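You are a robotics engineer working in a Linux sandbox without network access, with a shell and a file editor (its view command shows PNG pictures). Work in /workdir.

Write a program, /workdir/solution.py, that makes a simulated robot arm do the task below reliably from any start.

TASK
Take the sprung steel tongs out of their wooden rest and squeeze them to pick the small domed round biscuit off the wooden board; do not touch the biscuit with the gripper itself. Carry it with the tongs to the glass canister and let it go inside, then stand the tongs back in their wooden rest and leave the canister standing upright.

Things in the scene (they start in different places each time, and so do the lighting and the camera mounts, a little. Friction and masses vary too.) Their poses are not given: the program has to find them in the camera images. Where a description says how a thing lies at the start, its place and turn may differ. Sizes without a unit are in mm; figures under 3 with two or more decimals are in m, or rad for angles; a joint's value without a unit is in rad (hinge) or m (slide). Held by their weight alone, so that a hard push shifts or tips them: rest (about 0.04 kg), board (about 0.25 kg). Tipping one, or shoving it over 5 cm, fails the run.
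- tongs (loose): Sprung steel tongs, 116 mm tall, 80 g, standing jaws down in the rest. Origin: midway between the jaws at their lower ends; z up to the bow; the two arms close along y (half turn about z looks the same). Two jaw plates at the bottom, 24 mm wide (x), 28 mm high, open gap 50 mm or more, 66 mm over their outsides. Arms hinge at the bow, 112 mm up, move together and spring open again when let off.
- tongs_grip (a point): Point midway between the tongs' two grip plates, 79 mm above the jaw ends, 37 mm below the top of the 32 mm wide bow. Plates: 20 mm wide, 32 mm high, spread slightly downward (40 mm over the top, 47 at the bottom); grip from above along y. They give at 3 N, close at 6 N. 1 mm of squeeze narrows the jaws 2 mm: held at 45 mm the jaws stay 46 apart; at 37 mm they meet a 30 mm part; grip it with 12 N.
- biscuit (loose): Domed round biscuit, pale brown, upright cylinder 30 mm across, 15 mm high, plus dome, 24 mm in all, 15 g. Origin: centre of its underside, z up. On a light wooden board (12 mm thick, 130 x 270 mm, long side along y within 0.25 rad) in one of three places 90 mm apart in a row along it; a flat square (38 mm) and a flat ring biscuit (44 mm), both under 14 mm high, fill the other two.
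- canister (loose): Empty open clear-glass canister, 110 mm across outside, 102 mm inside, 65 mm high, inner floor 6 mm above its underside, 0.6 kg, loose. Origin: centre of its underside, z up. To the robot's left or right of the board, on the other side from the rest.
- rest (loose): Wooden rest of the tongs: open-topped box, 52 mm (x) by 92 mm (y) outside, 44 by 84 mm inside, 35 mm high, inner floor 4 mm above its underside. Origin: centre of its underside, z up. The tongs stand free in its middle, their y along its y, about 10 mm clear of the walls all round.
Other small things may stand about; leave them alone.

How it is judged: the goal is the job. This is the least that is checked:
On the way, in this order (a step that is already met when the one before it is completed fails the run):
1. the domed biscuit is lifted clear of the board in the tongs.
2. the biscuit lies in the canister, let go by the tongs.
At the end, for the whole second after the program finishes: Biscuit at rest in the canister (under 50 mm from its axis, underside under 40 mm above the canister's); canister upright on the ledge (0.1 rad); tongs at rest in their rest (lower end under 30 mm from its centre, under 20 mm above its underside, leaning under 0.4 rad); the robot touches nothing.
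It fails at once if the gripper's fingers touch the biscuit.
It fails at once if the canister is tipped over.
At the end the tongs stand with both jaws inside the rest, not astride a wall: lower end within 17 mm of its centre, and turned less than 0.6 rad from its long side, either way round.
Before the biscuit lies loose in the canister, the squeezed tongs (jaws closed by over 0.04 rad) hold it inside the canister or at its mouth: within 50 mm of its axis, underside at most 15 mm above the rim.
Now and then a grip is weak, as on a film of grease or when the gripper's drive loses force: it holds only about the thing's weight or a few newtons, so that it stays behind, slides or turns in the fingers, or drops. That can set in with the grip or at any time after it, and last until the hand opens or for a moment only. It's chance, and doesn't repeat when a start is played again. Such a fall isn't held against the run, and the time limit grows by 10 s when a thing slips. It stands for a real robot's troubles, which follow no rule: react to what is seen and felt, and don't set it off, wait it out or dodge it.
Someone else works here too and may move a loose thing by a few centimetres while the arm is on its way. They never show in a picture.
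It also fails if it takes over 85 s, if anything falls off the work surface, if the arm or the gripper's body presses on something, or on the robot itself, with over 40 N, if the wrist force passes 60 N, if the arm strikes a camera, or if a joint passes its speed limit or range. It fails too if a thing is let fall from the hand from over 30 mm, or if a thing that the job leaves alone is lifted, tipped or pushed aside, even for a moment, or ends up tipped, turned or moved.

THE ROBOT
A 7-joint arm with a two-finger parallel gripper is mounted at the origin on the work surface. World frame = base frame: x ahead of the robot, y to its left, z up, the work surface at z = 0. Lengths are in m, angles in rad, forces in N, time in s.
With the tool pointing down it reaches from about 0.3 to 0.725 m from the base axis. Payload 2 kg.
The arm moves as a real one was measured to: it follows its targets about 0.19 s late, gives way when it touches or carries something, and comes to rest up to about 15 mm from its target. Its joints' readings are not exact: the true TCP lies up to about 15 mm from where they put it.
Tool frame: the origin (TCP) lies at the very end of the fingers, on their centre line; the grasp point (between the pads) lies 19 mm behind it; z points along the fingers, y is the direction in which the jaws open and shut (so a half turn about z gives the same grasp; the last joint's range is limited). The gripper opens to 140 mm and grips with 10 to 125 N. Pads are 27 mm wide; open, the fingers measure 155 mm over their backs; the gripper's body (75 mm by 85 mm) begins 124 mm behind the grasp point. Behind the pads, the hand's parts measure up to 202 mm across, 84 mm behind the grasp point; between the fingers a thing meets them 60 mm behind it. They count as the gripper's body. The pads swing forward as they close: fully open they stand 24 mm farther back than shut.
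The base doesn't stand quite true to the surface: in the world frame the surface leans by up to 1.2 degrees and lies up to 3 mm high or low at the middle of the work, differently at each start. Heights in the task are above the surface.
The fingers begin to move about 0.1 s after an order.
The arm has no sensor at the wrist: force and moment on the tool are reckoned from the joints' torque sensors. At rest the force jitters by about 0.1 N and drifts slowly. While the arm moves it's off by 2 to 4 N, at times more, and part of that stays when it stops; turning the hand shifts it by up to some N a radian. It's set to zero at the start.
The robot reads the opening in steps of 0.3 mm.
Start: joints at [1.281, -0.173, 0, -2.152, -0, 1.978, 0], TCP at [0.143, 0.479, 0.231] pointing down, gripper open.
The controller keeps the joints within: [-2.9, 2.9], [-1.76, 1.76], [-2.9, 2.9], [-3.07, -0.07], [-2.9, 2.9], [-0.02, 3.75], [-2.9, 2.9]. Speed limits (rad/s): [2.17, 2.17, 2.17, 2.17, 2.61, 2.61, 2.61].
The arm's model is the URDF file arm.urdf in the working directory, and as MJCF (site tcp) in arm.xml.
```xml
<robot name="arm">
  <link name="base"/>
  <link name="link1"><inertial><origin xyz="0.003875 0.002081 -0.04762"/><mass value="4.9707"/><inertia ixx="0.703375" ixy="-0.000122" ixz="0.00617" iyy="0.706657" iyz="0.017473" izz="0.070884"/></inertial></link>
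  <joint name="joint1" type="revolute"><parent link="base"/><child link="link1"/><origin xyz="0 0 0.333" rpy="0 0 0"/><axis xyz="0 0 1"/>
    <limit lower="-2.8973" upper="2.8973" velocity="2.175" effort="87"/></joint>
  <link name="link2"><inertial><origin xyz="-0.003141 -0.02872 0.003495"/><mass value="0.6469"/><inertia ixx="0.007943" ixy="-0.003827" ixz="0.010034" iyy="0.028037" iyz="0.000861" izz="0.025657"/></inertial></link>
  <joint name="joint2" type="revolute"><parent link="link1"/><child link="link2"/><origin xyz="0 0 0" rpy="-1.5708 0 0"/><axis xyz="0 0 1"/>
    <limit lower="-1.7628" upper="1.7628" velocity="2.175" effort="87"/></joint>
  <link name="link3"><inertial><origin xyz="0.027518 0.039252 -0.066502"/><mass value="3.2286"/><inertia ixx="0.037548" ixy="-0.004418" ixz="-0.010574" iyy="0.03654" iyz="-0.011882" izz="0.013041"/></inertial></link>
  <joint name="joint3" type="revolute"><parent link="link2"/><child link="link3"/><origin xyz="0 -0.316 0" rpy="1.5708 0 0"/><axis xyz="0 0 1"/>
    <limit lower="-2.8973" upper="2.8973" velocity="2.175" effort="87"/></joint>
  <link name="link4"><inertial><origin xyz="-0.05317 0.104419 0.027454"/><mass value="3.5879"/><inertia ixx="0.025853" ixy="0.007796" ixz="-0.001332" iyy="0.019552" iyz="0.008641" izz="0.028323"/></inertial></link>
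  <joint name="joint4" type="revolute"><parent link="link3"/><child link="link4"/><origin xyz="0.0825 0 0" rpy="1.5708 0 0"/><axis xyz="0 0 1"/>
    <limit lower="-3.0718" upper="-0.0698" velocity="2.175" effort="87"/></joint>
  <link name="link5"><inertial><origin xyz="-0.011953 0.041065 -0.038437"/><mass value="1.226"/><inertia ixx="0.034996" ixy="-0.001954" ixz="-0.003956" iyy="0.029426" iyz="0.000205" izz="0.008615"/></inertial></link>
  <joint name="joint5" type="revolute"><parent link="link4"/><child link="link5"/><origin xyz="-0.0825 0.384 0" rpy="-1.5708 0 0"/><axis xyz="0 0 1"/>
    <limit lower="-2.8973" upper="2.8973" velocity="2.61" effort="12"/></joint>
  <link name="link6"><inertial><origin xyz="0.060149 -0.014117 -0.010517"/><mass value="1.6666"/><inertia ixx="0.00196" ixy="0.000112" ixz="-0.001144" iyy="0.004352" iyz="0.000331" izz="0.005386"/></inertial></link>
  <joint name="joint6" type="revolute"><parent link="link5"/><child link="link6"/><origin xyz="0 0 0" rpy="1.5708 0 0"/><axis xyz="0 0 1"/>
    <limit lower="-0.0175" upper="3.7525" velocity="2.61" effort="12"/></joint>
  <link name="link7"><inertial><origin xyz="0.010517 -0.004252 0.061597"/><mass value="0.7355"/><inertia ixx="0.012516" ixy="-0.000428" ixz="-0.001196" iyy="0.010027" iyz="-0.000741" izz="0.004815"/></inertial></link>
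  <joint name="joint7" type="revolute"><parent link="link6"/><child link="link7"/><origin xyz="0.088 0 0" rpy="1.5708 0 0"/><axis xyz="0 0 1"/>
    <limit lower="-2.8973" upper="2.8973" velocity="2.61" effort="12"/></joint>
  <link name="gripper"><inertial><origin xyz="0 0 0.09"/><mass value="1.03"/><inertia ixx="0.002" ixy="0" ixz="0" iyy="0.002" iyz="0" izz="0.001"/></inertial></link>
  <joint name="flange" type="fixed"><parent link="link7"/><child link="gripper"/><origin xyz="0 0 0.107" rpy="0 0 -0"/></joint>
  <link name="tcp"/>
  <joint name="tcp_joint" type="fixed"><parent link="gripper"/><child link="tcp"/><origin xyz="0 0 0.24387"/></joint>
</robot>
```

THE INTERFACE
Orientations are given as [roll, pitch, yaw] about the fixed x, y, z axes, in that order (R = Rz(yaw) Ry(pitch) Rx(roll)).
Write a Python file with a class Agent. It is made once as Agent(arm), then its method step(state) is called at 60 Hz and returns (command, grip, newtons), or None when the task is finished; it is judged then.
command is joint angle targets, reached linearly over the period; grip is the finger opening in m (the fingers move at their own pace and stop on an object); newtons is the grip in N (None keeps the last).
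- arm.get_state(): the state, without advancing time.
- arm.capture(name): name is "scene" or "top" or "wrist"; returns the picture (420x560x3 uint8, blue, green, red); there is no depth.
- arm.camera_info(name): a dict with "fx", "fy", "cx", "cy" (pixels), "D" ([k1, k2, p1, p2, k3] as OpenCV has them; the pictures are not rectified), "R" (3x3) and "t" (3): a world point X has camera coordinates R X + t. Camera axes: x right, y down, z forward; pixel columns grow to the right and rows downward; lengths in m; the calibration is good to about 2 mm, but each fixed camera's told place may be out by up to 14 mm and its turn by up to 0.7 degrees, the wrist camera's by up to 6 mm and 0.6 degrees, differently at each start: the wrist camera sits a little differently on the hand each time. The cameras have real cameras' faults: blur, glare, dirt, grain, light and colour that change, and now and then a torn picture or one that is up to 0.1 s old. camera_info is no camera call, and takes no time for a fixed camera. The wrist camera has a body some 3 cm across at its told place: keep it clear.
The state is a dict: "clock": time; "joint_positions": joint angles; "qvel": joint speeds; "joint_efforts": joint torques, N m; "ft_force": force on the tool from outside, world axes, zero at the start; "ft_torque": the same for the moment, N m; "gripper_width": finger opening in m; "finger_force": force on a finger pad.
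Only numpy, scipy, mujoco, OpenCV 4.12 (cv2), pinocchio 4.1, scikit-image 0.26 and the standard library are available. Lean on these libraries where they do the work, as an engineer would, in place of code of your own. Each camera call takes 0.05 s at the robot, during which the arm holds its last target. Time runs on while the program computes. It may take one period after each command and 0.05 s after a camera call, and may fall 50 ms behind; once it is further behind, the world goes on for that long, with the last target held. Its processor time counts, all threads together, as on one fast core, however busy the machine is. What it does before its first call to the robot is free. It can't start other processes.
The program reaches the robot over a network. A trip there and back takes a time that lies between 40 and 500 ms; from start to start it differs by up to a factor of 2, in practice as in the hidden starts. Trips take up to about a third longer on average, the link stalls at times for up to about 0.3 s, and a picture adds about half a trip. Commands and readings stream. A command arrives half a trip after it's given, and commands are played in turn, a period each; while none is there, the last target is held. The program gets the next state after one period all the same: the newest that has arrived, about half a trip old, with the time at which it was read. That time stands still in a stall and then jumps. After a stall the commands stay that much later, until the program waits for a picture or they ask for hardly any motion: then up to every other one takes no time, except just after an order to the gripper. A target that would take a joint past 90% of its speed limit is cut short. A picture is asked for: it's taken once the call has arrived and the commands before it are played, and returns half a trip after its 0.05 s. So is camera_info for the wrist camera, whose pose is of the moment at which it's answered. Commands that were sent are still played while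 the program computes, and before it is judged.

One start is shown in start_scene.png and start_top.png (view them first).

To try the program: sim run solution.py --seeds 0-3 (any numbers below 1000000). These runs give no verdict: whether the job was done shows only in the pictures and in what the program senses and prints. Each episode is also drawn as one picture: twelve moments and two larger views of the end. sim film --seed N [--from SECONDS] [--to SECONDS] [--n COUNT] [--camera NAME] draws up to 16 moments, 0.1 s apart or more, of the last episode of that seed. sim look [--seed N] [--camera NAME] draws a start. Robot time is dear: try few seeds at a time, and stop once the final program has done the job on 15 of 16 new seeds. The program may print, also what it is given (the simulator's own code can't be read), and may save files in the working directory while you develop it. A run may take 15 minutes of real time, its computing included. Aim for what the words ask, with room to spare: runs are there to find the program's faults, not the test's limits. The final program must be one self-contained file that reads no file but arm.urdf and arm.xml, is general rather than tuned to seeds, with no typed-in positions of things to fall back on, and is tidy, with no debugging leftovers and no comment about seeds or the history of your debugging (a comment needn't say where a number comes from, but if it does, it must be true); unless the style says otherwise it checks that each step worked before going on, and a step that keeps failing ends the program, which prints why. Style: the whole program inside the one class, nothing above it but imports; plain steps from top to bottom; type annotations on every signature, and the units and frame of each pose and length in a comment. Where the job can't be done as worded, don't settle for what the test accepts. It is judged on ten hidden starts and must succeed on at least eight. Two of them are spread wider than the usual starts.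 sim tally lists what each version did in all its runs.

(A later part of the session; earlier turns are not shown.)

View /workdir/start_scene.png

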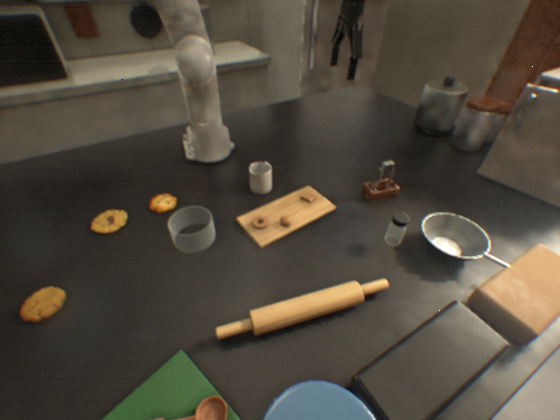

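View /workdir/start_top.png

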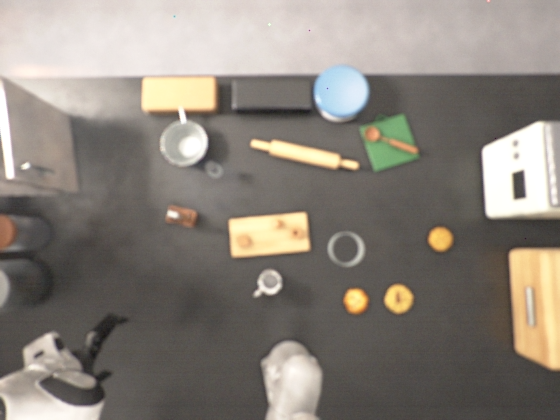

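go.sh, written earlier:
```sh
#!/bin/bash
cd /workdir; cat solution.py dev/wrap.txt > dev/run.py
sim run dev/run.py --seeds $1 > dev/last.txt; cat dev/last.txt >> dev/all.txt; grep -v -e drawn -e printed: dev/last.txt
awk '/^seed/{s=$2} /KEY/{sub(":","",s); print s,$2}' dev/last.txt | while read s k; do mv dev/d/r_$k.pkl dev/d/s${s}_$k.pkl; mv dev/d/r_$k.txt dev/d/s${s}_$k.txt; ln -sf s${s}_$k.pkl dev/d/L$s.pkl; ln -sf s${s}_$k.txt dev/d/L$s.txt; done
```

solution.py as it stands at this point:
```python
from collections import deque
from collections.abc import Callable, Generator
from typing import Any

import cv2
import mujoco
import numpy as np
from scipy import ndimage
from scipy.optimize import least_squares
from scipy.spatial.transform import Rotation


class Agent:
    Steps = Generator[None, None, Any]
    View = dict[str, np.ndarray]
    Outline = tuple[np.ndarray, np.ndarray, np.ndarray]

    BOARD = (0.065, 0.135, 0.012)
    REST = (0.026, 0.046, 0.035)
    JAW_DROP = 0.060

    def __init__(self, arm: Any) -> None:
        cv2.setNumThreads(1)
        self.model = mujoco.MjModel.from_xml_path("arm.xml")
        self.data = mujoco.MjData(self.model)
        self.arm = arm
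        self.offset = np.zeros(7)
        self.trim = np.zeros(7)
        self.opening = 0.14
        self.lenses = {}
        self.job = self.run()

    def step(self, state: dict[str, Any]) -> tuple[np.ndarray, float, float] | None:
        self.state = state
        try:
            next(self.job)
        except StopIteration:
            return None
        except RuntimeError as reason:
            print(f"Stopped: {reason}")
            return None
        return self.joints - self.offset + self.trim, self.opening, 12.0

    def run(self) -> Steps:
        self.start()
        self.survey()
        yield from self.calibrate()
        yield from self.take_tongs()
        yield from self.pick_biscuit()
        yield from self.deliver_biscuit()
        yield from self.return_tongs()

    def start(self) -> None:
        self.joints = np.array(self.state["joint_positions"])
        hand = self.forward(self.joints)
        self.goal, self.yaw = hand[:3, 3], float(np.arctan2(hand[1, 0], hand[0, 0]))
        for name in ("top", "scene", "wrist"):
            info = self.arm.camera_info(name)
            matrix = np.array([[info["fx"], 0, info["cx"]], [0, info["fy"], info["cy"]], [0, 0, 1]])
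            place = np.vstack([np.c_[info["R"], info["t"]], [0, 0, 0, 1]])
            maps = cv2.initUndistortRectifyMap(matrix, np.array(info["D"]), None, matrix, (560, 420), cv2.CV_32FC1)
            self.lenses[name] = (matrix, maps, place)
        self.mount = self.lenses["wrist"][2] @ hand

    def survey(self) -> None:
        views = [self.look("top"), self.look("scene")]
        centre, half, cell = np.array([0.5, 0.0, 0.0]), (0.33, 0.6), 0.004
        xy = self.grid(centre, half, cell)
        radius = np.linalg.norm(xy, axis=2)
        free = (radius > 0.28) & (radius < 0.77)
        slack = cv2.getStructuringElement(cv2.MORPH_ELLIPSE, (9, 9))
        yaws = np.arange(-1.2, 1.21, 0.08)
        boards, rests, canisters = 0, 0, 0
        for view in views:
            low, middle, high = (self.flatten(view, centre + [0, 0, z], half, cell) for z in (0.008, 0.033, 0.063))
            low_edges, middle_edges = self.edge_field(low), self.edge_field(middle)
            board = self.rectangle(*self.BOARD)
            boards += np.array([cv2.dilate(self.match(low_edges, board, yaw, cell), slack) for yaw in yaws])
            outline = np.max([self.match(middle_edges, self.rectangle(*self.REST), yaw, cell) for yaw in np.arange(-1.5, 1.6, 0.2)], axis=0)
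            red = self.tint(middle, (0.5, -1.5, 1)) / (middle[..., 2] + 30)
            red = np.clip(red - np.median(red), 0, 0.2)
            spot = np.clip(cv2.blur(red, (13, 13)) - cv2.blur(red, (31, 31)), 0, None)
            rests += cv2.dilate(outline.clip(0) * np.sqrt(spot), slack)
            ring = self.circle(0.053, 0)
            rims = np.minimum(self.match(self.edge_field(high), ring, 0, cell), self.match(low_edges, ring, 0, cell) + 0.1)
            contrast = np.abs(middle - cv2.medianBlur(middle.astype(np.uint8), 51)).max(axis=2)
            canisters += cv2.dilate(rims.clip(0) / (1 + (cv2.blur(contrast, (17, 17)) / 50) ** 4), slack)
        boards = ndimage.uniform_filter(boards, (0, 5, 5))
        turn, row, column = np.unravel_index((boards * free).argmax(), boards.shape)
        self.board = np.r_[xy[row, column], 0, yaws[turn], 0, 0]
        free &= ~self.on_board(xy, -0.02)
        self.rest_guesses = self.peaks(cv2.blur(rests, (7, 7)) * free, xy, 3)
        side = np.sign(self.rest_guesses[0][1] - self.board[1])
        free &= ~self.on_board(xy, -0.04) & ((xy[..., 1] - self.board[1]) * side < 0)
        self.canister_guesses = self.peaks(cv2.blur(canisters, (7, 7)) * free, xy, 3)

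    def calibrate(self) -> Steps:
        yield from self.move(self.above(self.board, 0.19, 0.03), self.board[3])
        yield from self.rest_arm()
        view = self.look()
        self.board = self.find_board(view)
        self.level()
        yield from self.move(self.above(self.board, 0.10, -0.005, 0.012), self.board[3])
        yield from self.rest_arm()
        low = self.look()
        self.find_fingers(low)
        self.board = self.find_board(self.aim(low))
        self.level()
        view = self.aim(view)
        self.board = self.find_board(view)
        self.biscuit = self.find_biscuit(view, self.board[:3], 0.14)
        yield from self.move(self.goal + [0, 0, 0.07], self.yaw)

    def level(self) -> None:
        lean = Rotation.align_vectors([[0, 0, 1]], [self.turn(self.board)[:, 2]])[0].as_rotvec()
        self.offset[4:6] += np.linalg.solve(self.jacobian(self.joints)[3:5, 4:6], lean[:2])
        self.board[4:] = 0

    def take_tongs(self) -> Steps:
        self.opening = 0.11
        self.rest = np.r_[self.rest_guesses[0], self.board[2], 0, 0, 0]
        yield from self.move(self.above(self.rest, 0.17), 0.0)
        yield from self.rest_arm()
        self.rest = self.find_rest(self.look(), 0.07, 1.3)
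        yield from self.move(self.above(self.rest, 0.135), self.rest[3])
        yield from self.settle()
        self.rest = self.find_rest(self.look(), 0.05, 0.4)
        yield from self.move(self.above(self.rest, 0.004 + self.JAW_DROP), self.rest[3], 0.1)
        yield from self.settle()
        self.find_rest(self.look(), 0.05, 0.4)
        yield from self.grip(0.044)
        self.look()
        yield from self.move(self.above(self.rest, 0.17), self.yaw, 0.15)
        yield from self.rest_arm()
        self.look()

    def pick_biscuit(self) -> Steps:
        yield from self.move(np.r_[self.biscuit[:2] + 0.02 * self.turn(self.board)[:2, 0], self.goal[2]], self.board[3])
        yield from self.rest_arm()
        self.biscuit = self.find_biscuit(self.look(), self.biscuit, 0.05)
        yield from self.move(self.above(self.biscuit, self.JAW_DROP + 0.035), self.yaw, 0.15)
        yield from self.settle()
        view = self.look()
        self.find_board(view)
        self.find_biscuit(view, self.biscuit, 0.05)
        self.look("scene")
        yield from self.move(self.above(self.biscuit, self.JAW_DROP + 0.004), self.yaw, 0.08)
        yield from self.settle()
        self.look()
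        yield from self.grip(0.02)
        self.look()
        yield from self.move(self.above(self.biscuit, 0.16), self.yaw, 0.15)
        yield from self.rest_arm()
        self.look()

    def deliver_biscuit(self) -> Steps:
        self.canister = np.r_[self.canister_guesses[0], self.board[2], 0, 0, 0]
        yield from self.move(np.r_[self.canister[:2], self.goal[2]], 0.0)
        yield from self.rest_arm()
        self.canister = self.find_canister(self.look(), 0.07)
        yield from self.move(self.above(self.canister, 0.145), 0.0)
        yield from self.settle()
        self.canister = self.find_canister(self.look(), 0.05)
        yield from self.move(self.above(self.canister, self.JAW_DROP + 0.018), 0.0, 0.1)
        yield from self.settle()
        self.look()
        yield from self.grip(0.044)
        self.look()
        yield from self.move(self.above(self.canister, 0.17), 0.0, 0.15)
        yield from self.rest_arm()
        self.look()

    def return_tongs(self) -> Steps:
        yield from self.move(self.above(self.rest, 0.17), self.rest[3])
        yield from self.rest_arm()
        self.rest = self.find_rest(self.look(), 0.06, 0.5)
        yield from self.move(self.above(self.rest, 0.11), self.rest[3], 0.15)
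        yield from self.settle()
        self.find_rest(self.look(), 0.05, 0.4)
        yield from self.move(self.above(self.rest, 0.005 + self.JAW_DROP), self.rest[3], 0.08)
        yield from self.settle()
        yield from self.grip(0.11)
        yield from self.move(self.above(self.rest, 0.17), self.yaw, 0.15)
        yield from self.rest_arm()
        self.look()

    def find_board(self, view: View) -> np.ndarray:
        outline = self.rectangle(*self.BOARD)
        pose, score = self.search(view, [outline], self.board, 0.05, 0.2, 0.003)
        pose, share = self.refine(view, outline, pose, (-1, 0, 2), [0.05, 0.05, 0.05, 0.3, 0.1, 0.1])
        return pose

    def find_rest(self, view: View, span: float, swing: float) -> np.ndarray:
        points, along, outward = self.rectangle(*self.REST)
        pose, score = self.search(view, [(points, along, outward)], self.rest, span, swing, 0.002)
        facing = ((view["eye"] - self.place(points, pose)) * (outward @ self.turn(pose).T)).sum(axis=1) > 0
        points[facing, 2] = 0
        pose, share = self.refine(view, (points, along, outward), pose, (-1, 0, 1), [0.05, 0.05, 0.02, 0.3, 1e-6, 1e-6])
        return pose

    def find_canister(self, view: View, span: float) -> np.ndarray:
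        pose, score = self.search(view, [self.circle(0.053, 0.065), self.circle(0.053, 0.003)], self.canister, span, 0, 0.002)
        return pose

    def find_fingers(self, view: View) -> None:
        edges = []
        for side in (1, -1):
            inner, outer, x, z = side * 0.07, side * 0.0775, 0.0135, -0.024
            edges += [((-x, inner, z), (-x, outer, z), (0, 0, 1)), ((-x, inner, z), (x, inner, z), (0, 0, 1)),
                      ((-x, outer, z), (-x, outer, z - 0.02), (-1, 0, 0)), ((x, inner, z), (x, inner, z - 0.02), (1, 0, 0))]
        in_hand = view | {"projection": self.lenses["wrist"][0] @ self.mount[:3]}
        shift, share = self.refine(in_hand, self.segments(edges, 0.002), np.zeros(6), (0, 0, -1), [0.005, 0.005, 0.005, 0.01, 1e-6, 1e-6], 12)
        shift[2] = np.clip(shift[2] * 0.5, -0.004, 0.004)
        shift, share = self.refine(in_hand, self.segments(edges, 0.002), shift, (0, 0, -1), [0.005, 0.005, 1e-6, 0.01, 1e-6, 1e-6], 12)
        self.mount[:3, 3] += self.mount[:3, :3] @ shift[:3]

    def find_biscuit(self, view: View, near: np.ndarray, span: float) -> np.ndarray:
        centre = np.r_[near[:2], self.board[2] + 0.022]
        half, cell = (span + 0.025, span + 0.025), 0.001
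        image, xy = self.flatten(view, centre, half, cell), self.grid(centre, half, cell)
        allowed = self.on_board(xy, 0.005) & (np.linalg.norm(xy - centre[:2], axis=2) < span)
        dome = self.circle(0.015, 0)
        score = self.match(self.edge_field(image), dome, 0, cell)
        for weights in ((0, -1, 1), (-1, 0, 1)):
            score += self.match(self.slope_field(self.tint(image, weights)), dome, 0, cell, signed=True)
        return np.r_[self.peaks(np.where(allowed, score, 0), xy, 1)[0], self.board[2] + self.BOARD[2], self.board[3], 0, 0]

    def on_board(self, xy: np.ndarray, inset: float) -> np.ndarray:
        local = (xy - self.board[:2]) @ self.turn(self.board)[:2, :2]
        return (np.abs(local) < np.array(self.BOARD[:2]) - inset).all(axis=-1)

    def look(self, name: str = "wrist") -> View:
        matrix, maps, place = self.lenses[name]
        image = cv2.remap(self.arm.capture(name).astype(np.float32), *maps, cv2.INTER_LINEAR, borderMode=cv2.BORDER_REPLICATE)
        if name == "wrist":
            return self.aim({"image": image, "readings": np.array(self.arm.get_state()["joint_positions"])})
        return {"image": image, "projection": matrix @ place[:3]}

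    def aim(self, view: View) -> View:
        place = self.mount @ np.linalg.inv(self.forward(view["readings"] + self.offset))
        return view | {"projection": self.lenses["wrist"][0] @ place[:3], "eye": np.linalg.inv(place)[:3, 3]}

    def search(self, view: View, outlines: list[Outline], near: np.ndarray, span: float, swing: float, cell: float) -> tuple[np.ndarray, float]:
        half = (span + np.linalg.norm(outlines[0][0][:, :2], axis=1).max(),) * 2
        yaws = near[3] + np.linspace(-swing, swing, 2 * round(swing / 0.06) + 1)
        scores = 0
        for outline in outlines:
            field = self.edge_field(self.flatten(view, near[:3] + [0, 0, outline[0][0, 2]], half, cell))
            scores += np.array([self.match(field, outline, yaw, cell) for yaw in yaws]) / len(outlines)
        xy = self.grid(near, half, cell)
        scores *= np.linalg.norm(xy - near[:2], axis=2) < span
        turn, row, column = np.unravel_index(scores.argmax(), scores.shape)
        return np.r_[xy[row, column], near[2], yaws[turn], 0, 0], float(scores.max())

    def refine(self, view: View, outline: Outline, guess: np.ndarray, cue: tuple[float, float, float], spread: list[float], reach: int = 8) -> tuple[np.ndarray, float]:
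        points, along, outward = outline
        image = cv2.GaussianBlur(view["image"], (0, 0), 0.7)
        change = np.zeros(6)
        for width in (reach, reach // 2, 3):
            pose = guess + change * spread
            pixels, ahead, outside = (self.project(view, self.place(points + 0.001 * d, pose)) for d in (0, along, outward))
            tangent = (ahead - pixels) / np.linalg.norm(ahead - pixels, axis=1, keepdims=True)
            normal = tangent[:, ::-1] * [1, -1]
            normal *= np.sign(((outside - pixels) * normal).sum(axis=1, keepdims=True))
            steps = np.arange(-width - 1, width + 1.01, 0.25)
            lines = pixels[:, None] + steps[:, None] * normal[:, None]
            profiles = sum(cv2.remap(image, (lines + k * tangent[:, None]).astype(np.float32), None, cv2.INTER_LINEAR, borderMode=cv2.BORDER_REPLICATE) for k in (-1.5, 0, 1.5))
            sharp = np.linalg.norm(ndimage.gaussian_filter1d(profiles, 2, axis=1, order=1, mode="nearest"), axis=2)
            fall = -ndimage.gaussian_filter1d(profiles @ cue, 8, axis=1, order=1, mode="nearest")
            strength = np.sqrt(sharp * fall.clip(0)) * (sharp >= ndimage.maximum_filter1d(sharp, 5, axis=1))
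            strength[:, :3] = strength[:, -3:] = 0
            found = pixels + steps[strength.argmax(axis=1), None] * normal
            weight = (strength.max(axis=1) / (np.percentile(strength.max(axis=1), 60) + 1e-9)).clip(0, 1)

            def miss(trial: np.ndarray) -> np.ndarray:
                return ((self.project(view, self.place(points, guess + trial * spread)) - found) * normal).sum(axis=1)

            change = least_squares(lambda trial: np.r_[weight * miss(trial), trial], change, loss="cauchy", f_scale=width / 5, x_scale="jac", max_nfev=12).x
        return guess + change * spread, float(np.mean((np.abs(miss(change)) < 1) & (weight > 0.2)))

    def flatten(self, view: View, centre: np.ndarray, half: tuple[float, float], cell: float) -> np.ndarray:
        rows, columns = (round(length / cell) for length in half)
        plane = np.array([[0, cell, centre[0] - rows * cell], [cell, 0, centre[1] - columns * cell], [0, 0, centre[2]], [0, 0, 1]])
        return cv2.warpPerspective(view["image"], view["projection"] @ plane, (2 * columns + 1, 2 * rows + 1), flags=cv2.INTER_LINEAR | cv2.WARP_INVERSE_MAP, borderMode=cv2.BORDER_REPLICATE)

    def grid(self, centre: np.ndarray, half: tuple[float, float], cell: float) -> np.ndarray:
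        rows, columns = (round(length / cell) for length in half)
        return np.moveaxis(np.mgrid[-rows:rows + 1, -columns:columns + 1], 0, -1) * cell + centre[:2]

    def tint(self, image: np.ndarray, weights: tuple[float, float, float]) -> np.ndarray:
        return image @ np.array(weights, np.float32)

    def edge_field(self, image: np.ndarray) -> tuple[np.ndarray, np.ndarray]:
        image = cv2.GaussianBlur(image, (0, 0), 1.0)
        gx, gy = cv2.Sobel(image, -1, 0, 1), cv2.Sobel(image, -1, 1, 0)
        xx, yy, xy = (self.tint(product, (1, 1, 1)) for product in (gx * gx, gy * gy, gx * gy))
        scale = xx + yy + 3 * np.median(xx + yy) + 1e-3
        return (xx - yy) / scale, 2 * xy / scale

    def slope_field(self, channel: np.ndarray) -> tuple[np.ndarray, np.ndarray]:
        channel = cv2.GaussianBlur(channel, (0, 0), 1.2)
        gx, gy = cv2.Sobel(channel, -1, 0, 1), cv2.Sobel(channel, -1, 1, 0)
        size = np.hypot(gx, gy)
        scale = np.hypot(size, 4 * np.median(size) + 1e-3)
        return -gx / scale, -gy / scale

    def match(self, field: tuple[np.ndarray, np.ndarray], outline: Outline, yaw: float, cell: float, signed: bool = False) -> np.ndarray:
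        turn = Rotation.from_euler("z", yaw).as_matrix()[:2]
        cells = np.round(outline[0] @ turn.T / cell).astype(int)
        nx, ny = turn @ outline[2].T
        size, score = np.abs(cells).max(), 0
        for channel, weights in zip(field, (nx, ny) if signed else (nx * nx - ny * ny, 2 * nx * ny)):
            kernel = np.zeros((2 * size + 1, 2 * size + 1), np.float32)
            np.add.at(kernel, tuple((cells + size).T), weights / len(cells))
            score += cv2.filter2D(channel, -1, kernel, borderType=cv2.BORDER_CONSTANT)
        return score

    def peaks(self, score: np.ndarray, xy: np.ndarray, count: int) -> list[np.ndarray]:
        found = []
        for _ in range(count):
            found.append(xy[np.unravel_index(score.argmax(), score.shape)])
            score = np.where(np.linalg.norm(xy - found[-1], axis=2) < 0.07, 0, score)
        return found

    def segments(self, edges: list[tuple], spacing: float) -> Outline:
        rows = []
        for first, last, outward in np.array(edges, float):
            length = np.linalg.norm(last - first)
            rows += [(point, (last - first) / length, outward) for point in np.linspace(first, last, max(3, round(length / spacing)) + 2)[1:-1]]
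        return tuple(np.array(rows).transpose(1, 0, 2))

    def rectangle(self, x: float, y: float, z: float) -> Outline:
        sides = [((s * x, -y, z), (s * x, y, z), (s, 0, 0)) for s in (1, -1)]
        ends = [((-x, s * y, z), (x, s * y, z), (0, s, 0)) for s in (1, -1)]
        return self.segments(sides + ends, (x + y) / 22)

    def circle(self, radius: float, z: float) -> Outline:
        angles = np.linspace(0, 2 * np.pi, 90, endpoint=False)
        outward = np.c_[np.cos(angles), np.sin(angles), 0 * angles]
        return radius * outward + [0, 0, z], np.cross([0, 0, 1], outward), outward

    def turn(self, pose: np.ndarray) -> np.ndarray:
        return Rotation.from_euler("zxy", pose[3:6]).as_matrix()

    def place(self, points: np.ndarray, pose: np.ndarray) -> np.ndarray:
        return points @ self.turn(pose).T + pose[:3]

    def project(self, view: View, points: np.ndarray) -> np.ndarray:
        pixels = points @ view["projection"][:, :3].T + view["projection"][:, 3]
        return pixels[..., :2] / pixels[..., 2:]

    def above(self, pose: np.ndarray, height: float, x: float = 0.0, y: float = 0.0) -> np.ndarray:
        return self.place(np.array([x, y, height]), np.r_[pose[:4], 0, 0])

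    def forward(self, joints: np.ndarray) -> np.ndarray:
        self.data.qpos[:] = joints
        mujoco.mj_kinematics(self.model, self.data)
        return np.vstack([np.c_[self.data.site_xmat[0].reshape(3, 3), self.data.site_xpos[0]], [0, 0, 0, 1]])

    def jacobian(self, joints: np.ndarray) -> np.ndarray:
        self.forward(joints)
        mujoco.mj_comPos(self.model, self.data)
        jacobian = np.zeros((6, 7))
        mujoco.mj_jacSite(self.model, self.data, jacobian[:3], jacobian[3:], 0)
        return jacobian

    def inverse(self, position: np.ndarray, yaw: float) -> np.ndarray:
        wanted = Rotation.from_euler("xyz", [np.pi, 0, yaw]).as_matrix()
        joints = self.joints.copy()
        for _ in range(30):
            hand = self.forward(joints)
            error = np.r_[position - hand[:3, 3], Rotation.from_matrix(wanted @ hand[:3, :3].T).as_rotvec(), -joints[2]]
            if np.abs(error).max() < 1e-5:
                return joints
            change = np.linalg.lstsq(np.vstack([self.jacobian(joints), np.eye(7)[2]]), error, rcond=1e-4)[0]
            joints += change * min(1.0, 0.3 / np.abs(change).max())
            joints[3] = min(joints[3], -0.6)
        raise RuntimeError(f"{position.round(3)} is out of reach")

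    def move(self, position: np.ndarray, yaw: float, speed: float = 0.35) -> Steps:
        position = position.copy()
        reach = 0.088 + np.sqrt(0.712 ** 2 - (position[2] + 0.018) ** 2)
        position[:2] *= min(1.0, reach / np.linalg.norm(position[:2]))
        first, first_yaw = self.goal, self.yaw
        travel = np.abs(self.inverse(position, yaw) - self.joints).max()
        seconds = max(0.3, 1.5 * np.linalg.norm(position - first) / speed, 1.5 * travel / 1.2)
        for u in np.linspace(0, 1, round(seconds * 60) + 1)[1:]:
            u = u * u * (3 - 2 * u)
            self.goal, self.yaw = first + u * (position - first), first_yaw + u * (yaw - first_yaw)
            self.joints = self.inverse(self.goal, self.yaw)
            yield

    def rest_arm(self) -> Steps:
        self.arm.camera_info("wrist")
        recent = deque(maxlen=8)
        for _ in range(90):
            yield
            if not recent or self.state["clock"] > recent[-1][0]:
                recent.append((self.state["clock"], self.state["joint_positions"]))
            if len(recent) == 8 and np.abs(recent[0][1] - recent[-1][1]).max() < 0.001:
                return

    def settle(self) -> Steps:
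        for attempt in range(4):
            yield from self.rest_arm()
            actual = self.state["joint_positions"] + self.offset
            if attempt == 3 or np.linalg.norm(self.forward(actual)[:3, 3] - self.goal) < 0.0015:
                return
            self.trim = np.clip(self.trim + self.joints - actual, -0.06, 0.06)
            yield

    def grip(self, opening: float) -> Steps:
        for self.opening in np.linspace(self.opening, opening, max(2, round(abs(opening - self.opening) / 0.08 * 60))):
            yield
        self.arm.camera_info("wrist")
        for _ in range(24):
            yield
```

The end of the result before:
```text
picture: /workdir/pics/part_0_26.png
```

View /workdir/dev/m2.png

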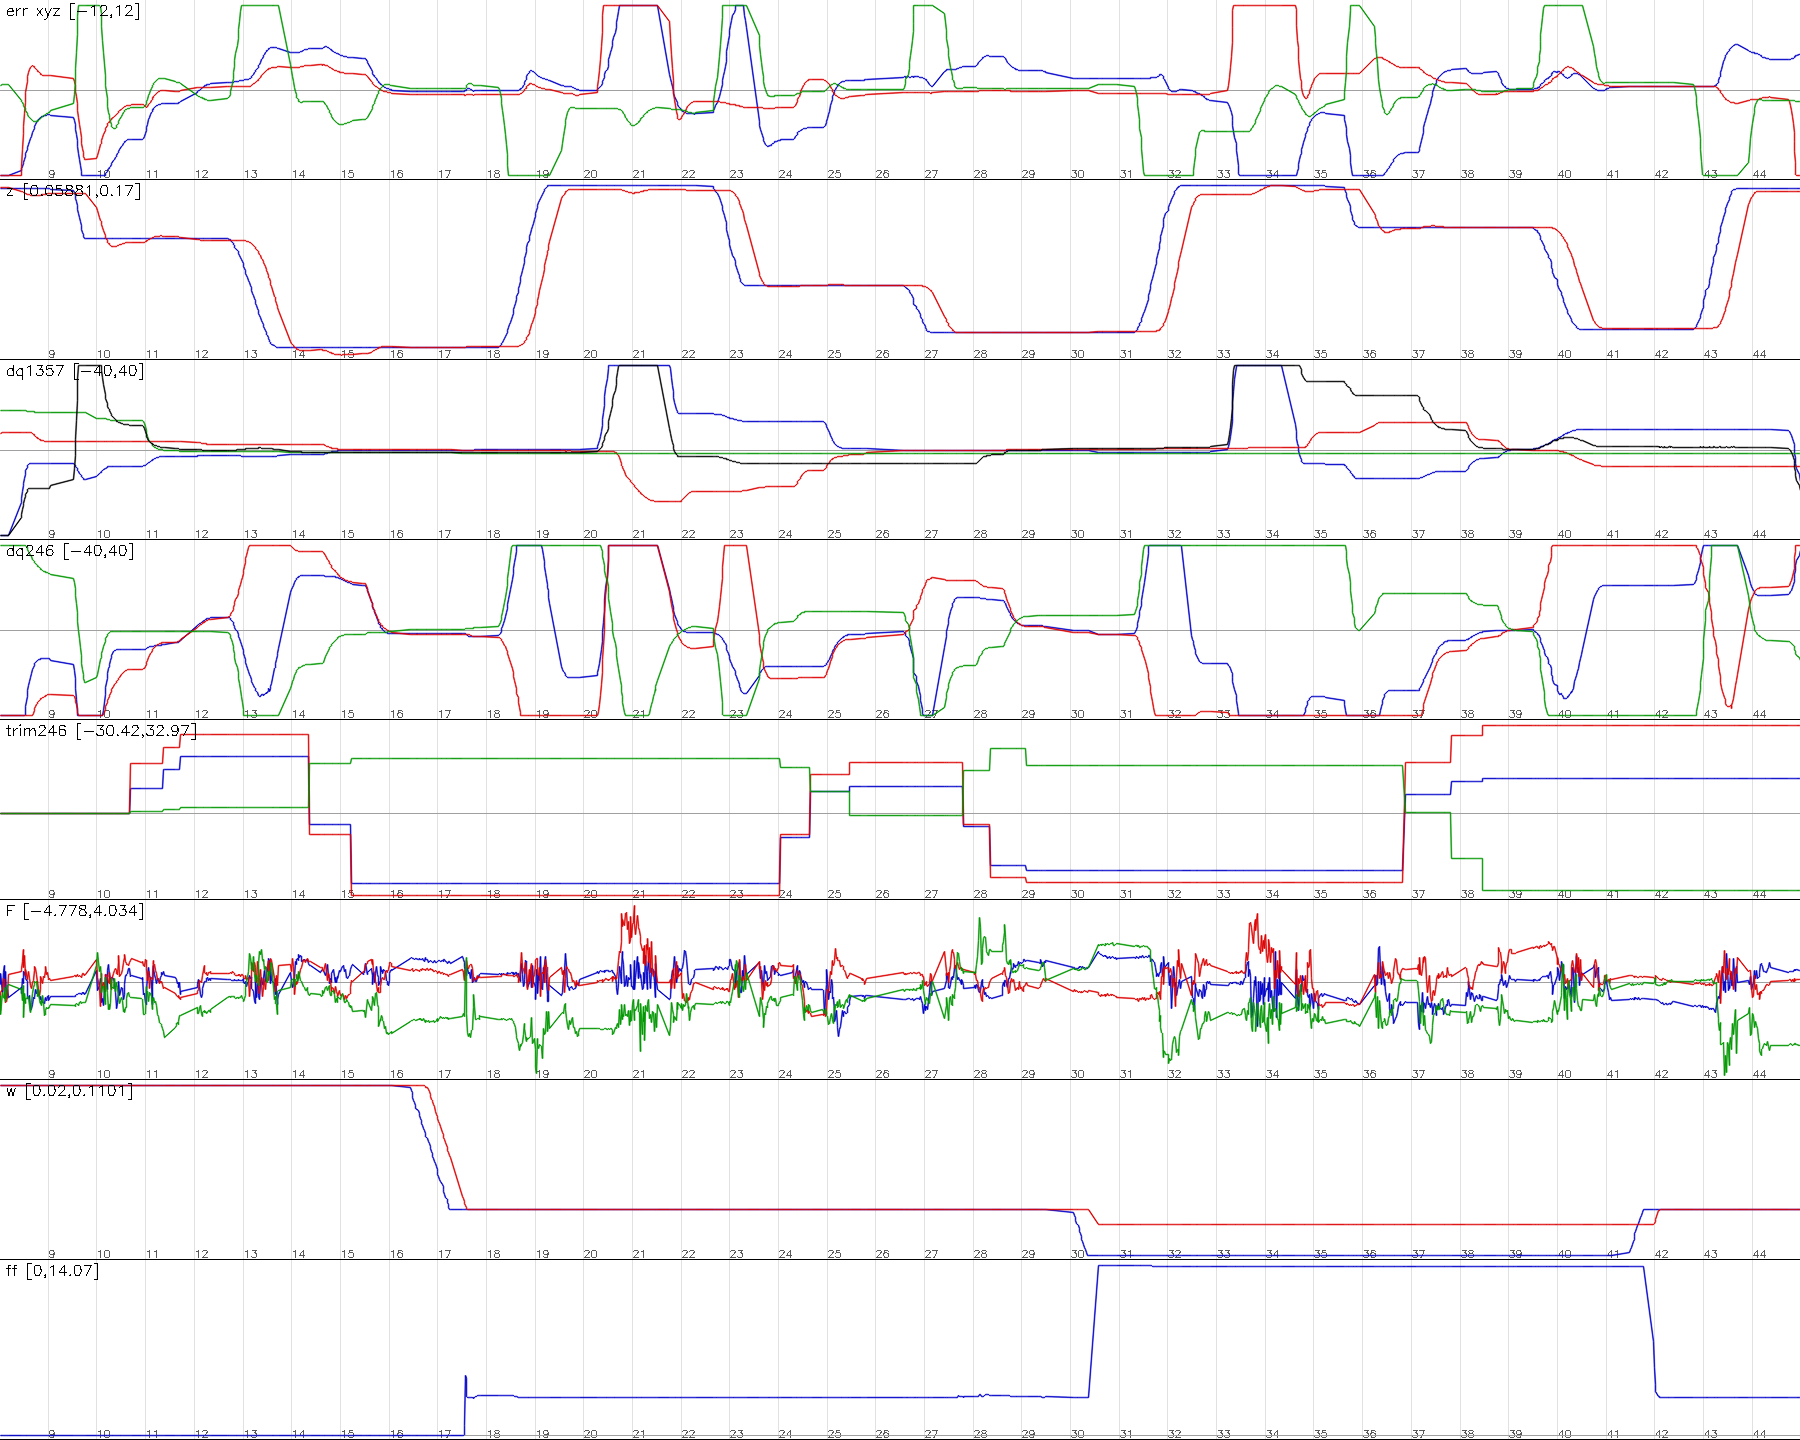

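```bash
cd /workdir; cat > dev/dyn3.py <<'E'
import pickle,sys,glob,numpy as np,mujoco
from scipy.optimize import least_squares
np.set_printoptions(precision=1,suppress=True,linewidth=200)
m=mujoco.MjModel.from_xml_path('arm.xml'); d=mujoco.MjData(m)
def jac(q,off):
    d.qpos[:]=q; mujoco.mj_kinematics(m,d); mujoco.mj_comPos(m,d); J=np.zeros((6,7))
    mujoco.mj_jac(m,d,J[:3],J[3:],d.site_xpos[0]-off*d.site_xmat[0].reshape(3,3)[:,2],m.site_bodyid[0]); return J
S=[]
for f in sorted(glob.glob('dev/d/p3*')+glob.glob('dev/d/s*.pkl')):
    D=pickle.load(open(f,'rb')); L=D['log']
    t=np.array([l[0]['clock'] for l in L]); q=np.array([l[0]['joint_positions'] for l in L]); c=np.array([l[1]+l[2] for l in L]); v=np.array([l[0]['qvel'] for l in L]); F=np.array([l[0]['ft_force'] for l in L])
    last=0
    for i in range(40,len(L)-1):
        if abs(c[i+1]-c[i]).max()>0 and abs(c[i]-c[i-7]).max()==0 and abs(v[i]).max()<.02 and abs(F[i,2])<5:
            s=np.zeros(7)
            for j in range(7):
                k=np.nonzero(abs(q[last:i,j]-q[i,j])>.002)[0]
                if len(k): s[j]=np.sign(q[i,j]-q[last+k[-1],j])
            last=i; S.append((q[i],c[i]-q[i],s,jac(q[i],.24387),jac(q[i],0)))
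print(len(S))
Kq=np.array([40,30,50,25,35,25,10.])
def res(x,ret=False):
    out=[]
    for q,e,s,J,Jt in S:
        K=np.diag(Kq)+J.T@np.diag([x[0]*100]*3+[x[1]*10]*3)@J
        out.append((K@e-x[2:9]*s-x[9:16])/np.diag(K)*abs(s)*1e3)
    return np.array(out) if ret else np.r_[np.ravel(out),x[2:]*.01]
for fix in ((0,0),(4,1.5),(7.5,1.5)):
    r=least_squares(lambda x:res(np.r_[fix,x]),np.zeros(14),loss='soft_l1'); R=res(np.r_[fix,r.x],1)
    print(fix,np.round(r.x,2).tolist(),[np.sqrt((R[:,j]**2).sum()/max(1,(R[:,j]!=0).sum())).round(1) for j in range(7)])
def res2(x):
    out=[]
    for q,e,s,J,Jt in S:
        if not s[[1,3,5]].all(): continue
        K=np.diag(Kq)+J.T@np.diag([x[0]*100]*3+[x[1]*10]*3)@J
        tau=np.where(s!=0,x[2:9]*s+x[9:16],K@e); out.append(Jt@(e-np.linalg.solve(K,tau))*[1e3,1e3,1e3,100,100,100])
    return np.array(out)
print('none',np.sqrt(np.mean([(Jt@e*[1e3,1e3,1e3,100,100,100])**2 for q,e,s,J,Jt in S if s[[1,3,5]].all()],0)))
for fix in ((0,0),(4,1.5),(7.5,1.5)):
    r=least_squares(lambda x:np.r_[res2(np.r_[fix,x]).ravel(),x*.3],np.zeros(14)); R=res2(np.r_[fix,r.x]); print(fix,len(R),np.round(r.x,2).tolist(),np.sqrt((R**2).mean(0)))
r=least_squares(lambda x:np.r_[res2(x).ravel(),x[2:]*.3],np.r_[4,1.5,np.zeros(14)]); print(np.round(r.x,2).tolist(),np.sqrt((res2(r.x)**2).mean(0)))
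E
python dev/dyn3.py
```

```text
54
(0, 0) [0.24, 0.39, 0.2, 0.44, 0.25, 0.51, 0.14, 0.06, -0.11, -0.02, 0.08, -0.25, -0.15, 0.01] [np.float64(5.0), np.float64(10.6), np.float64(7.7), np.float64(8.8), np.float64(2.8), np.float64(8.4), np.float64(4.9)]
(4, 1.5) [0.36, 0.6, 0.55, 0.69, 0.39, 0.6, 0.39, 0.28, -1.09, 0.13, 0.92, -0.39, 0.1, -0.04] [np.float64(2.8), np.float64(4.2), np.float64(2.6), np.float64(4.0), np.float64(0.7), np.float64(3.6), np.float64(3.8)]
(7.5, 1.5) [0.31, 0.89, 0.68, 0.97, 0.38, 0.5, 0.39, 0.49, -1.99, 0.26, 1.61, -0.38, 0.25, -0.04] [np.float64(2.5), np.float64(4.0), np.float64(2.3), np.float64(3.9), np.float64(0.6), np.float64(3.0), np.float64(3.8)]
none [3.4 2.4 4.8 0.7 1.4 1.4]
(0, 0) 34 [0.03, 0.02, 0.15, 0.06, 0.24, 0.16, 0.13, 0.22, -0.11, -0.21, 0.12, -0.24, -0.13, 0.01] [2.3 2.  2.5 0.3 0.8 0.5]
(4, 1.5) 34 [-0.04, 0.54, 0.4, 0.4, 0.34, 0.4, 0.36, 0.25, -1.23, 0.17, 0.91, -0.34, 0.08, -0.01] [1.4 0.7 2.4 0.2 0.5 0.3]
(7.5, 1.5) 34 [-0.11, 0.84, 0.65, 0.79, 0.36, 0.43, 0.35, 0.22, -2.05, 0.46, 1.55, -0.36, 0.2, -0.01] [1.3 0.7 2.4 0.2 0.4 0.3]
[11.03, 2.55, -0.16, 1.17, 0.83, 1.08, 0.44, 0.5, 0.48, 0.26, -2.96, 0.74, 2.23, -0.44, 0.39, -0.02] [1.3 0.6 2.4 0.2 0.3 0.3]
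```

```bash
cd /workdir; python - <<'E'
s=open('solution.py').read()
def rep(a,b):
    global s
    assert s.count(a)==1,(a,s.count(a)); s=s.replace(a,b)
rep("        return self.joints - self.offset + self.trim, self.opening, 12.0\n","""        return self.drive(self.joints - self.offset + self.trim), self.opening, 12.0

    def drive(self, target: np.ndarray) -> np.ndarray:
        self.heading = np.clip(self.heading + (target - self.target) / 0.002, -1, 1)
        self.target = target
        jacobian = self.jacobian(target, 0.244)
        stiffness = np.diag([40, 30, 50, 25, 35, 25, 10]) + jacobian.T @ np.diag([750] * 3 + [15] * 3) @ jacobian
        torque = self.heading * [0.5, 0.85, 0.6, 0.85, 0.38, 0.45, 0.36] + 3.5 * jacobian[2]
        self.push += 0.3 * (np.linalg.solve(stiffness, torque) - self.push)
        return target + self.push
""")
rep("        self.trim = np.zeros(7)\n","        self.trim = np.zeros(7)\n        self.heading = np.zeros(7)\n        self.push = np.zeros(7)\n")
rep("""        self.joints = np.array(self.state["joint_positions"])
""","""        self.joints = self.target = np.array(self.state["joint_positions"])
""")
rep("""    def jacobian(self, joints: np.ndarray) -> np.ndarray:
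        self.forward(joints)
""","""    def jacobian(self, joints: np.ndarray, back: float = 0.0) -> np.ndarray:
        point = self.forward(joints)[:3] @ [0, 0, -back, 1]
""")
rep("mujoco.mj_jacSite(self.model, self.data, jacobian[:3], jacobian[3:], 0)","mujoco.mj_jac(self.model, self.data, jacobian[:3], jacobian[3:], point, self.model.body(\"gripper\").id)")
rep("        first, first_yaw = self.goal, self.yaw\n","        first, first_yaw = self.goal, self.yaw\n        if np.linalg.norm((position - first)[:2]) > 0.06:\n            self.trim = np.zeros(7)\n")
rep("""for attempt in range(4):""","for attempt in range(3):")
rep("attempt == 3 or np.linalg.norm(self.forward(actual)[:3, 3] - self.goal) < 0.0015","attempt == 2 or np.linalg.norm(self.forward(actual)[:3, 3] - self.goal) < 0.002")
i=s.index("    def find_rest"); j=s.index("    def find_canister")
s=s[:i]+'''    def find_rest(self, view: View, span: float, swing: float, depth: float = 0.01) -> np.ndarray:
        x, y, z = self.REST
        rim = tuple(map(np.vstack, zip(self.rectangle(x, y, z), self.rectangle(x - 0.004, y - 0.004, z))))
        pose, score = self.search(view, [rim], self.rest, span, swing, 0.002)
        pose, score = max((self.search(view, [rim], pose + [0, 0, dz, 0, 0, 0], 0.008, 0.06, 0.001) for dz in (-depth, 0, depth)), key=lambda found: found[1])
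        pose, share = self.refine(view, rim, pose, None, [0.01, 0.01, depth + 1e-6, 0.1, 1e-6, 1e-6], (2, 2, 2))
        return pose

'''+s[j:]
rep("spread: list[float], reach: int = 8)","spread: list[float], widths: tuple[int, ...] = (8, 4, 3))")
rep("for width in (reach, reach // 2, 3):","for width in widths:")
s=s.replace("1e-6, 1e-6], 12)","1e-6, 1e-6], (12, 6, 3))")
rep("fall = -ndimage.gaussian_filter1d(profiles @ cue, 8, axis=1, order=1, mode=\"nearest\")","fall = sharp if cue is None else -ndimage.gaussian_filter1d(profiles @ cue, 8, axis=1, order=1, mode=\"nearest\")")
rep("""        yield from self.grip(0.044)
        self.look()
        yield from self.move(self.above(self.rest, 0.17), self.yaw, 0.15)""","""        yield from self.grip(0.02)
        self.look()
        yield from self.move(self.above(self.rest, 0.17), self.yaw, 0.15)""")
rep("""        self.biscuit = self.find_biscuit(self.look(), self.biscuit, 0.05)
""","""        self.biscuit = self.find_biscuit(self.look(), self.biscuit, 0.05)
        self.opening = 0.044
""")
rep("""        self.look("scene")
""","")
rep("""    def return_tongs(self) -> Steps:
""","""    def return_tongs(self) -> Steps:
        self.opening = 0.02
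""")
rep("self.find_rest(self.look(), 0.06, 0.5)","self.find_rest(self.look(), 0.06, 0.5, 0.0)")
open('solution.py','w').write(s)
E
cat > dev/off.py <<'E'
import sys,pickle,glob,numpy as np,time,cv2; sys.path.insert(0,'.')
from solution import Agent
np.set_printoptions(precision=1,suppress=True,linewidth=200)
class Arm:
    def __init__(s,D): s.D=D; s.i=0
    def camera_info(s,n): return s.D['infos'][n]
    def capture(s,n): return s.D['pics'][s.i][2]
    def get_state(s): return s.D['pics'][s.i][3]
def load(f):
    D=pickle.load(open(f,'rb')); a=Agent(Arm(D)); a.state=D['log'][0][0]; a.start(); return a,D['pics']
def at(a,i):
    a.arm.i=i; p=a.arm.D['pics'][i]; a.state=p[3]
    for k,v in p[5].items(): setattr(a,k,v.copy() if v.ndim else float(v))
    return a.look(p[1])
def crop(a,v,pts,size=300,sc=2.5,txt='',c=None):
    uv=a.project(v,pts); c=uv.mean(0) if c is None else np.array(c); o=c-size/sc/2
    im=cv2.warpAffine(v['image'],np.array([[sc,0,-o[0]*sc],[0,sc,-o[1]*sc]]),(size,size),flags=cv2.INTER_CUBIC).clip(0,255).astype('u1')
    for h in uv: cv2.circle(im,tuple(np.round((h-o)*sc).astype(int)),1,(0,255,0),-1)
    cv2.putText(im,txt,(3,14),0,.45,(255,255,0)); return im
def sheet(ims,n):
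    ims=ims+[ims[0]*0]*(-len(ims)%n); cv2.imwrite('dev/m.png',np.vstack([np.hstack(ims[i:i+n]) for i in range(0,len(ims),n)]))
E
python - <<'E'
import sys; sys.path.insert(0,'dev')
from off import *
a,P=load('dev/d/L26.pkl')
for i in (4,5,6,7,8,20,21):
    v=at(a,i); a.rest[2]=-.003; t=time.time(); print(i,a.find_rest(v,.06,1.3 if i==4 else .4)*1e3,time.time()-t)
E
dev/go.sh 1,11,23; for s in 1 11 23; do grep -v -e search -e "refine" dev/d/L$s.txt; echo; done
```

```text
4 [557.8 323.1  -0.4 126.5   0.   -0. ] 0.1389479637145996
5 [557.3 323.3  -0.3 126.5   0.   -0. ] 0.07375359535217285
6 [557.6 321.4  -0.6 125.9   0.   -0. ] 0.07501912117004395
7 [557.5 321.3  -0.8 125.2   0.    0. ] 0.07363080978393555
8 [557.1 323.9   0.2 125.5   0.   -0. ] 0.07715630531311035
20 [557.  324.    0.7 124.8   0.   -0. ] 0.07713770866394043
21 [557.3 322.1  -0.3 123.5   0.   -0. ] 0.07691717147827148
seed 1: ran (48.96 s, 1.4 s of it while the program computed)
  peaks (forces smoothed over 0.04 s; joint_speed as a share of its limit): {'wrist_N': 2.72, 'joint_speed': 0.46}
    KEY 21170626
seed 11: ran (54.55 s, 1.37 s of it while the program computed)
  peaks (forces smoothed over 0.04 s; joint_speed as a share of its limit): {'wrist_N': 4.6, 'joint_speed': 0.43}
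    KEY 21170340
seed 23: ran (48.37 s, 1.34 s of it while the program computed)
  peaks (forces smoothed over 0.04 s; joint_speed as a share of its limit): {'wrist_N': 3.27, 'joint_speed': 0.38}; upsets: ['canister was moved 27 mm at 19.5 s']
    KEY 21170306
3 run
  4.7 p2 find_board [ 552.3   -2.4    0.4 -408.7  -42.4   16.5]
  6.2 p3 find_fingers None
  6.2 p3 find_board [ 560.3   18.5    0.3 -436.6    4.3   16.1]
  6.2 p3 find_board [ 571.    19.5    1.3 -428.2   -5.8  -15.3]
  6.2 p3 find_biscuit [ 507.   -38.5   13.3 -428.2    0.     0. ]
  8.7 p4 find_rest [ 480.  -222.3    5.8  338.1    0.     0. ]
 10.5 p4 settle 0.8 s [ 0.6 -1.7  0.8] F [-1.2  0.3  0.9]
 10.5 p5 find_rest [ 476.7 -228.4    3.9  335.     0.    -0. ]
 12.5 p5 settle 0.5 s [1.3 0.9 1.2] F [-3.1  0.   2.3]
 12.5 p6 find_rest [ 521.4 -213.7    8.9  331.4    0.    -0. ]
 14.6 p6 grip (0.02,) 20.1 0.0 F [-3.3  0.6  2.5]
 19.1 p9 find_biscuit [ 510.   -42.5   13.3 -428.2    0.     0. ]
 22.1 p9 settle 2.1 s [-0.2  0.5 -0.2] F [-3.9  1.4 -0.1]
 22.1 p10 find_board [ 569.9   13.2    5.1 -432.4    5.4    9.4]
 22.1 p10 find_biscuit [ 473.   -75.5   13.3 -428.2    0.     0. ]
 24.5 p10 settle 1.6 s [0.9 0.3 0.4] F [-5.5  2.5  0.4]
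 25.6 p11 grip (0.02,) 20.1 0.0 F [-5.2  2.5  0.7]
 30.5 p14 find_canister [450.  420.    1.3   0.    0.    0. ]
 31.9 p14 settle 0.9 s [ 0.6 -1.2  0.7] F [-4.8  1.1 -0.4]
 31.9 p15 find_canister [452.  418.    1.3   0.    0.    0. ]
 33.8 p15 settle 0.5 s [-1.   0.7  1.2] F [-3.5  0.9  0.7]
 35.0 p16 grip (0.044,) 44.1 0.0 F [-3.5  0.4  0.7]
 40.4 p19 find_rest [ 478.8 -230.     3.9  329.9   -0.    -0. ]
 42.1 p19 settle 0.7 s [ 0.8 -0.4 -0.4] F [-2.5  1.1  1.1]
 42.1 p20 find_rest [ 476.3 -228.5  -15.7  332.5    0.     0. ]
 43.9 p20 settle 0.5 s [ 0.6 -0.3  1.2] F [-1.7 -0.8  1. ]
 45.6 p20 grip (0.11,) 110.1 0.0 F [-1.8 -0.9  0.8]

  4.7 p2 find_board [504.5  73.3  -4.   92.4 -22.1 -36.7]
  6.4 p3 find_fingers None
  6.4 p3 find_board [483.1  79.2  -6.9  77.1   3.7   1.8]
  6.4 p3 find_board [482.1  79.1  -6.3  80.1  -4.3  -1.3]
  6.4 p3 find_biscuit [526.1  15.1   5.7  80.1   0.    0. ]
  9.3 p4 find_rest [ 431.2  377.8   -4.7 -404.1   -0.    -0. ]
 11.2 p4 settle 0.9 s [-0.4 -0.8 -0.5] F [-1.3  0.1  1.4]
 11.2 p5 find_rest [ 431.8  378.6   -3.6 -405.     0.    -0. ]
 13.4 p5 settle 0.7 s [ 0.1 -0.9  1.3] F [-1.6  1.3  1. ]
 13.4 p6 find_rest [ 433.   378.9   -4.6 -406.9    0.    -0. ]
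 15.8 p6 grip (0.02,) 34.9 11.7 F [-1.5  1.3  2.9]
 20.9 p9 find_biscuit [528.1  17.1   5.7  80.1   0.    0. ]
 23.4 p9 settle 1.4 s [ 1.1  0.7 -1. ] F [-1.7  0.6 -1.2]
 23.4 p10 find_board [485.6  79.7  -5.4  80.   -0.9   6.3]
 23.4 p10 find_biscuit [529.1  13.1   5.7  80.1   0.    0. ]
 25.7 p10 settle 1.4 s [0.  1.  2.8] F [-1.4 -0.3  4.1]
 27.0 p11 grip (0.02,) 36.1 13.5 F [-2.7  0.4  4.4]
 32.1 p14 find_canister [ 334.  -320.    -6.3    0.     0.     0. ]
 33.5 p14 settle 0.8 s [-0.5 -0.5 -1.5] F [-0.6  0.9 -0.8]
 33.5 p15 find_canister [ 326.  -322.    -6.3    0.     0.     0. ]
 35.8 p15 settle 0.8 s [ 0.5  0.8 -0.1] F [-1.4  1.8 -0.1]
 37.2 p16 grip (0.044,) 44.1 3.1 F [-1.6  1.3 -0.3]
 43.5 p19 find_rest [ 431.5  378.3   -3.6 -405.6   -0.    -0. ]
 46.3 p19 settle 1.6 s [ 1.2 -0.2 -0.6] F [-1.2  0.2 -0.8]
 46.3 p20 find_rest [ 432.3  378.8   -3.8 -407.3    0.    -0. ]
 49.1 p20 settle 1.6 s [-0.7  0.4  1.2] F [-0.2  1.4  2.2]
 50.9 p20 grip (0.11,) 110.1 0.0 F [-1.1  1.1  1.1]

  4.2 p2 find_board [524.9  47.1   9.8   0.9 -28.3 -34.3]
  5.5 p3 find_fingers None
  5.5 p3 find_board [507.   56.9   2.9 -19.5  -2.    3.6]
  5.5 p3 find_board [507.3  60.4   4.3 -17.3   1.9  -5.9]
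  5.5 p3 find_biscuit [535.3 -44.6  16.3 -17.3   0.    0. ]
  8.5 p4 find_rest [ 499.4  373.6    4.8 -342.6    0.     0. ]
 10.2 p4 settle 0.8 s [ 0.2  0.2 -0.4] F [-2.  -3.5  0.2]
 10.2 p5 find_rest [ 499.8  373.     4.7 -342.     0.     0. ]
 12.1 p5 settle 0.5 s [-0.5  0.   1.1] F [-2.6 -3.8  1.5]
 12.1 p6 find_rest [ 501.2  372.4    4.  -344.4   -0.     0. ]
 14.2 p6 grip (0.02,) 34.9 11.7 F [-3.5 -5.3  1.2]
 18.8 p9 find_biscuit [540.3 -44.6  16.3 -17.3   0.    0. ]
 21.3 p9 settle 1.6 s [1.6 0.5 2.9] F [-1.6 -2.9 -0.2]
 21.3 p10 find_board [513.   59.5   5.4 -20.3   1.   -7.6]
 21.3 p10 find_biscuit [537.3 -31.6  16.3 -17.3   0.    0. ]
 23.6 p10 settle 1.5 s [ 1.2 -0.9  2.3] F [-3.  -1.9  2.2]
 24.7 p11 grip (0.02,) 35.8 13.9 F [-2.2 -1.4  1.9]
 28.5 p14 find_canister [ 594.  -264.     4.3    0.     0.     0. ]
 29.9 p14 settle 0.9 s [-0.1  1.6 -1.1] F [-2.4 -2.5 -1.4]
 29.9 p15 find_canister [ 588.  -268.     4.3    0.     0.     0. ]
 31.7 p15 settle 0.4 s [-0.   0.7 -0.8] F [-2.  -3.9 -0. ]
 32.8 p16 grip (0.044,) 44.1 3.2 F [-2.6 -4.1 -0.2]
 38.3 p19 find_rest [ 499.3  373.1    4.7 -342.     0.     0. ]
 41.3 p19 settle 2.0 s [ 1.7 -0.6  1.1] F [-3.3 -3.6 -0.9]
 41.3 p20 find_rest [ 500.1  373.1    5.  -342.9    0.     0. ]
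 43.4 p20 settle 0.9 s [-0.6 -0.3  1.8] F [-4.5 -4.2 -0.8]
 45.0 p20 grip (0.11,) 110.1 0.0 F [-4.7 -5.6  0.4]
```

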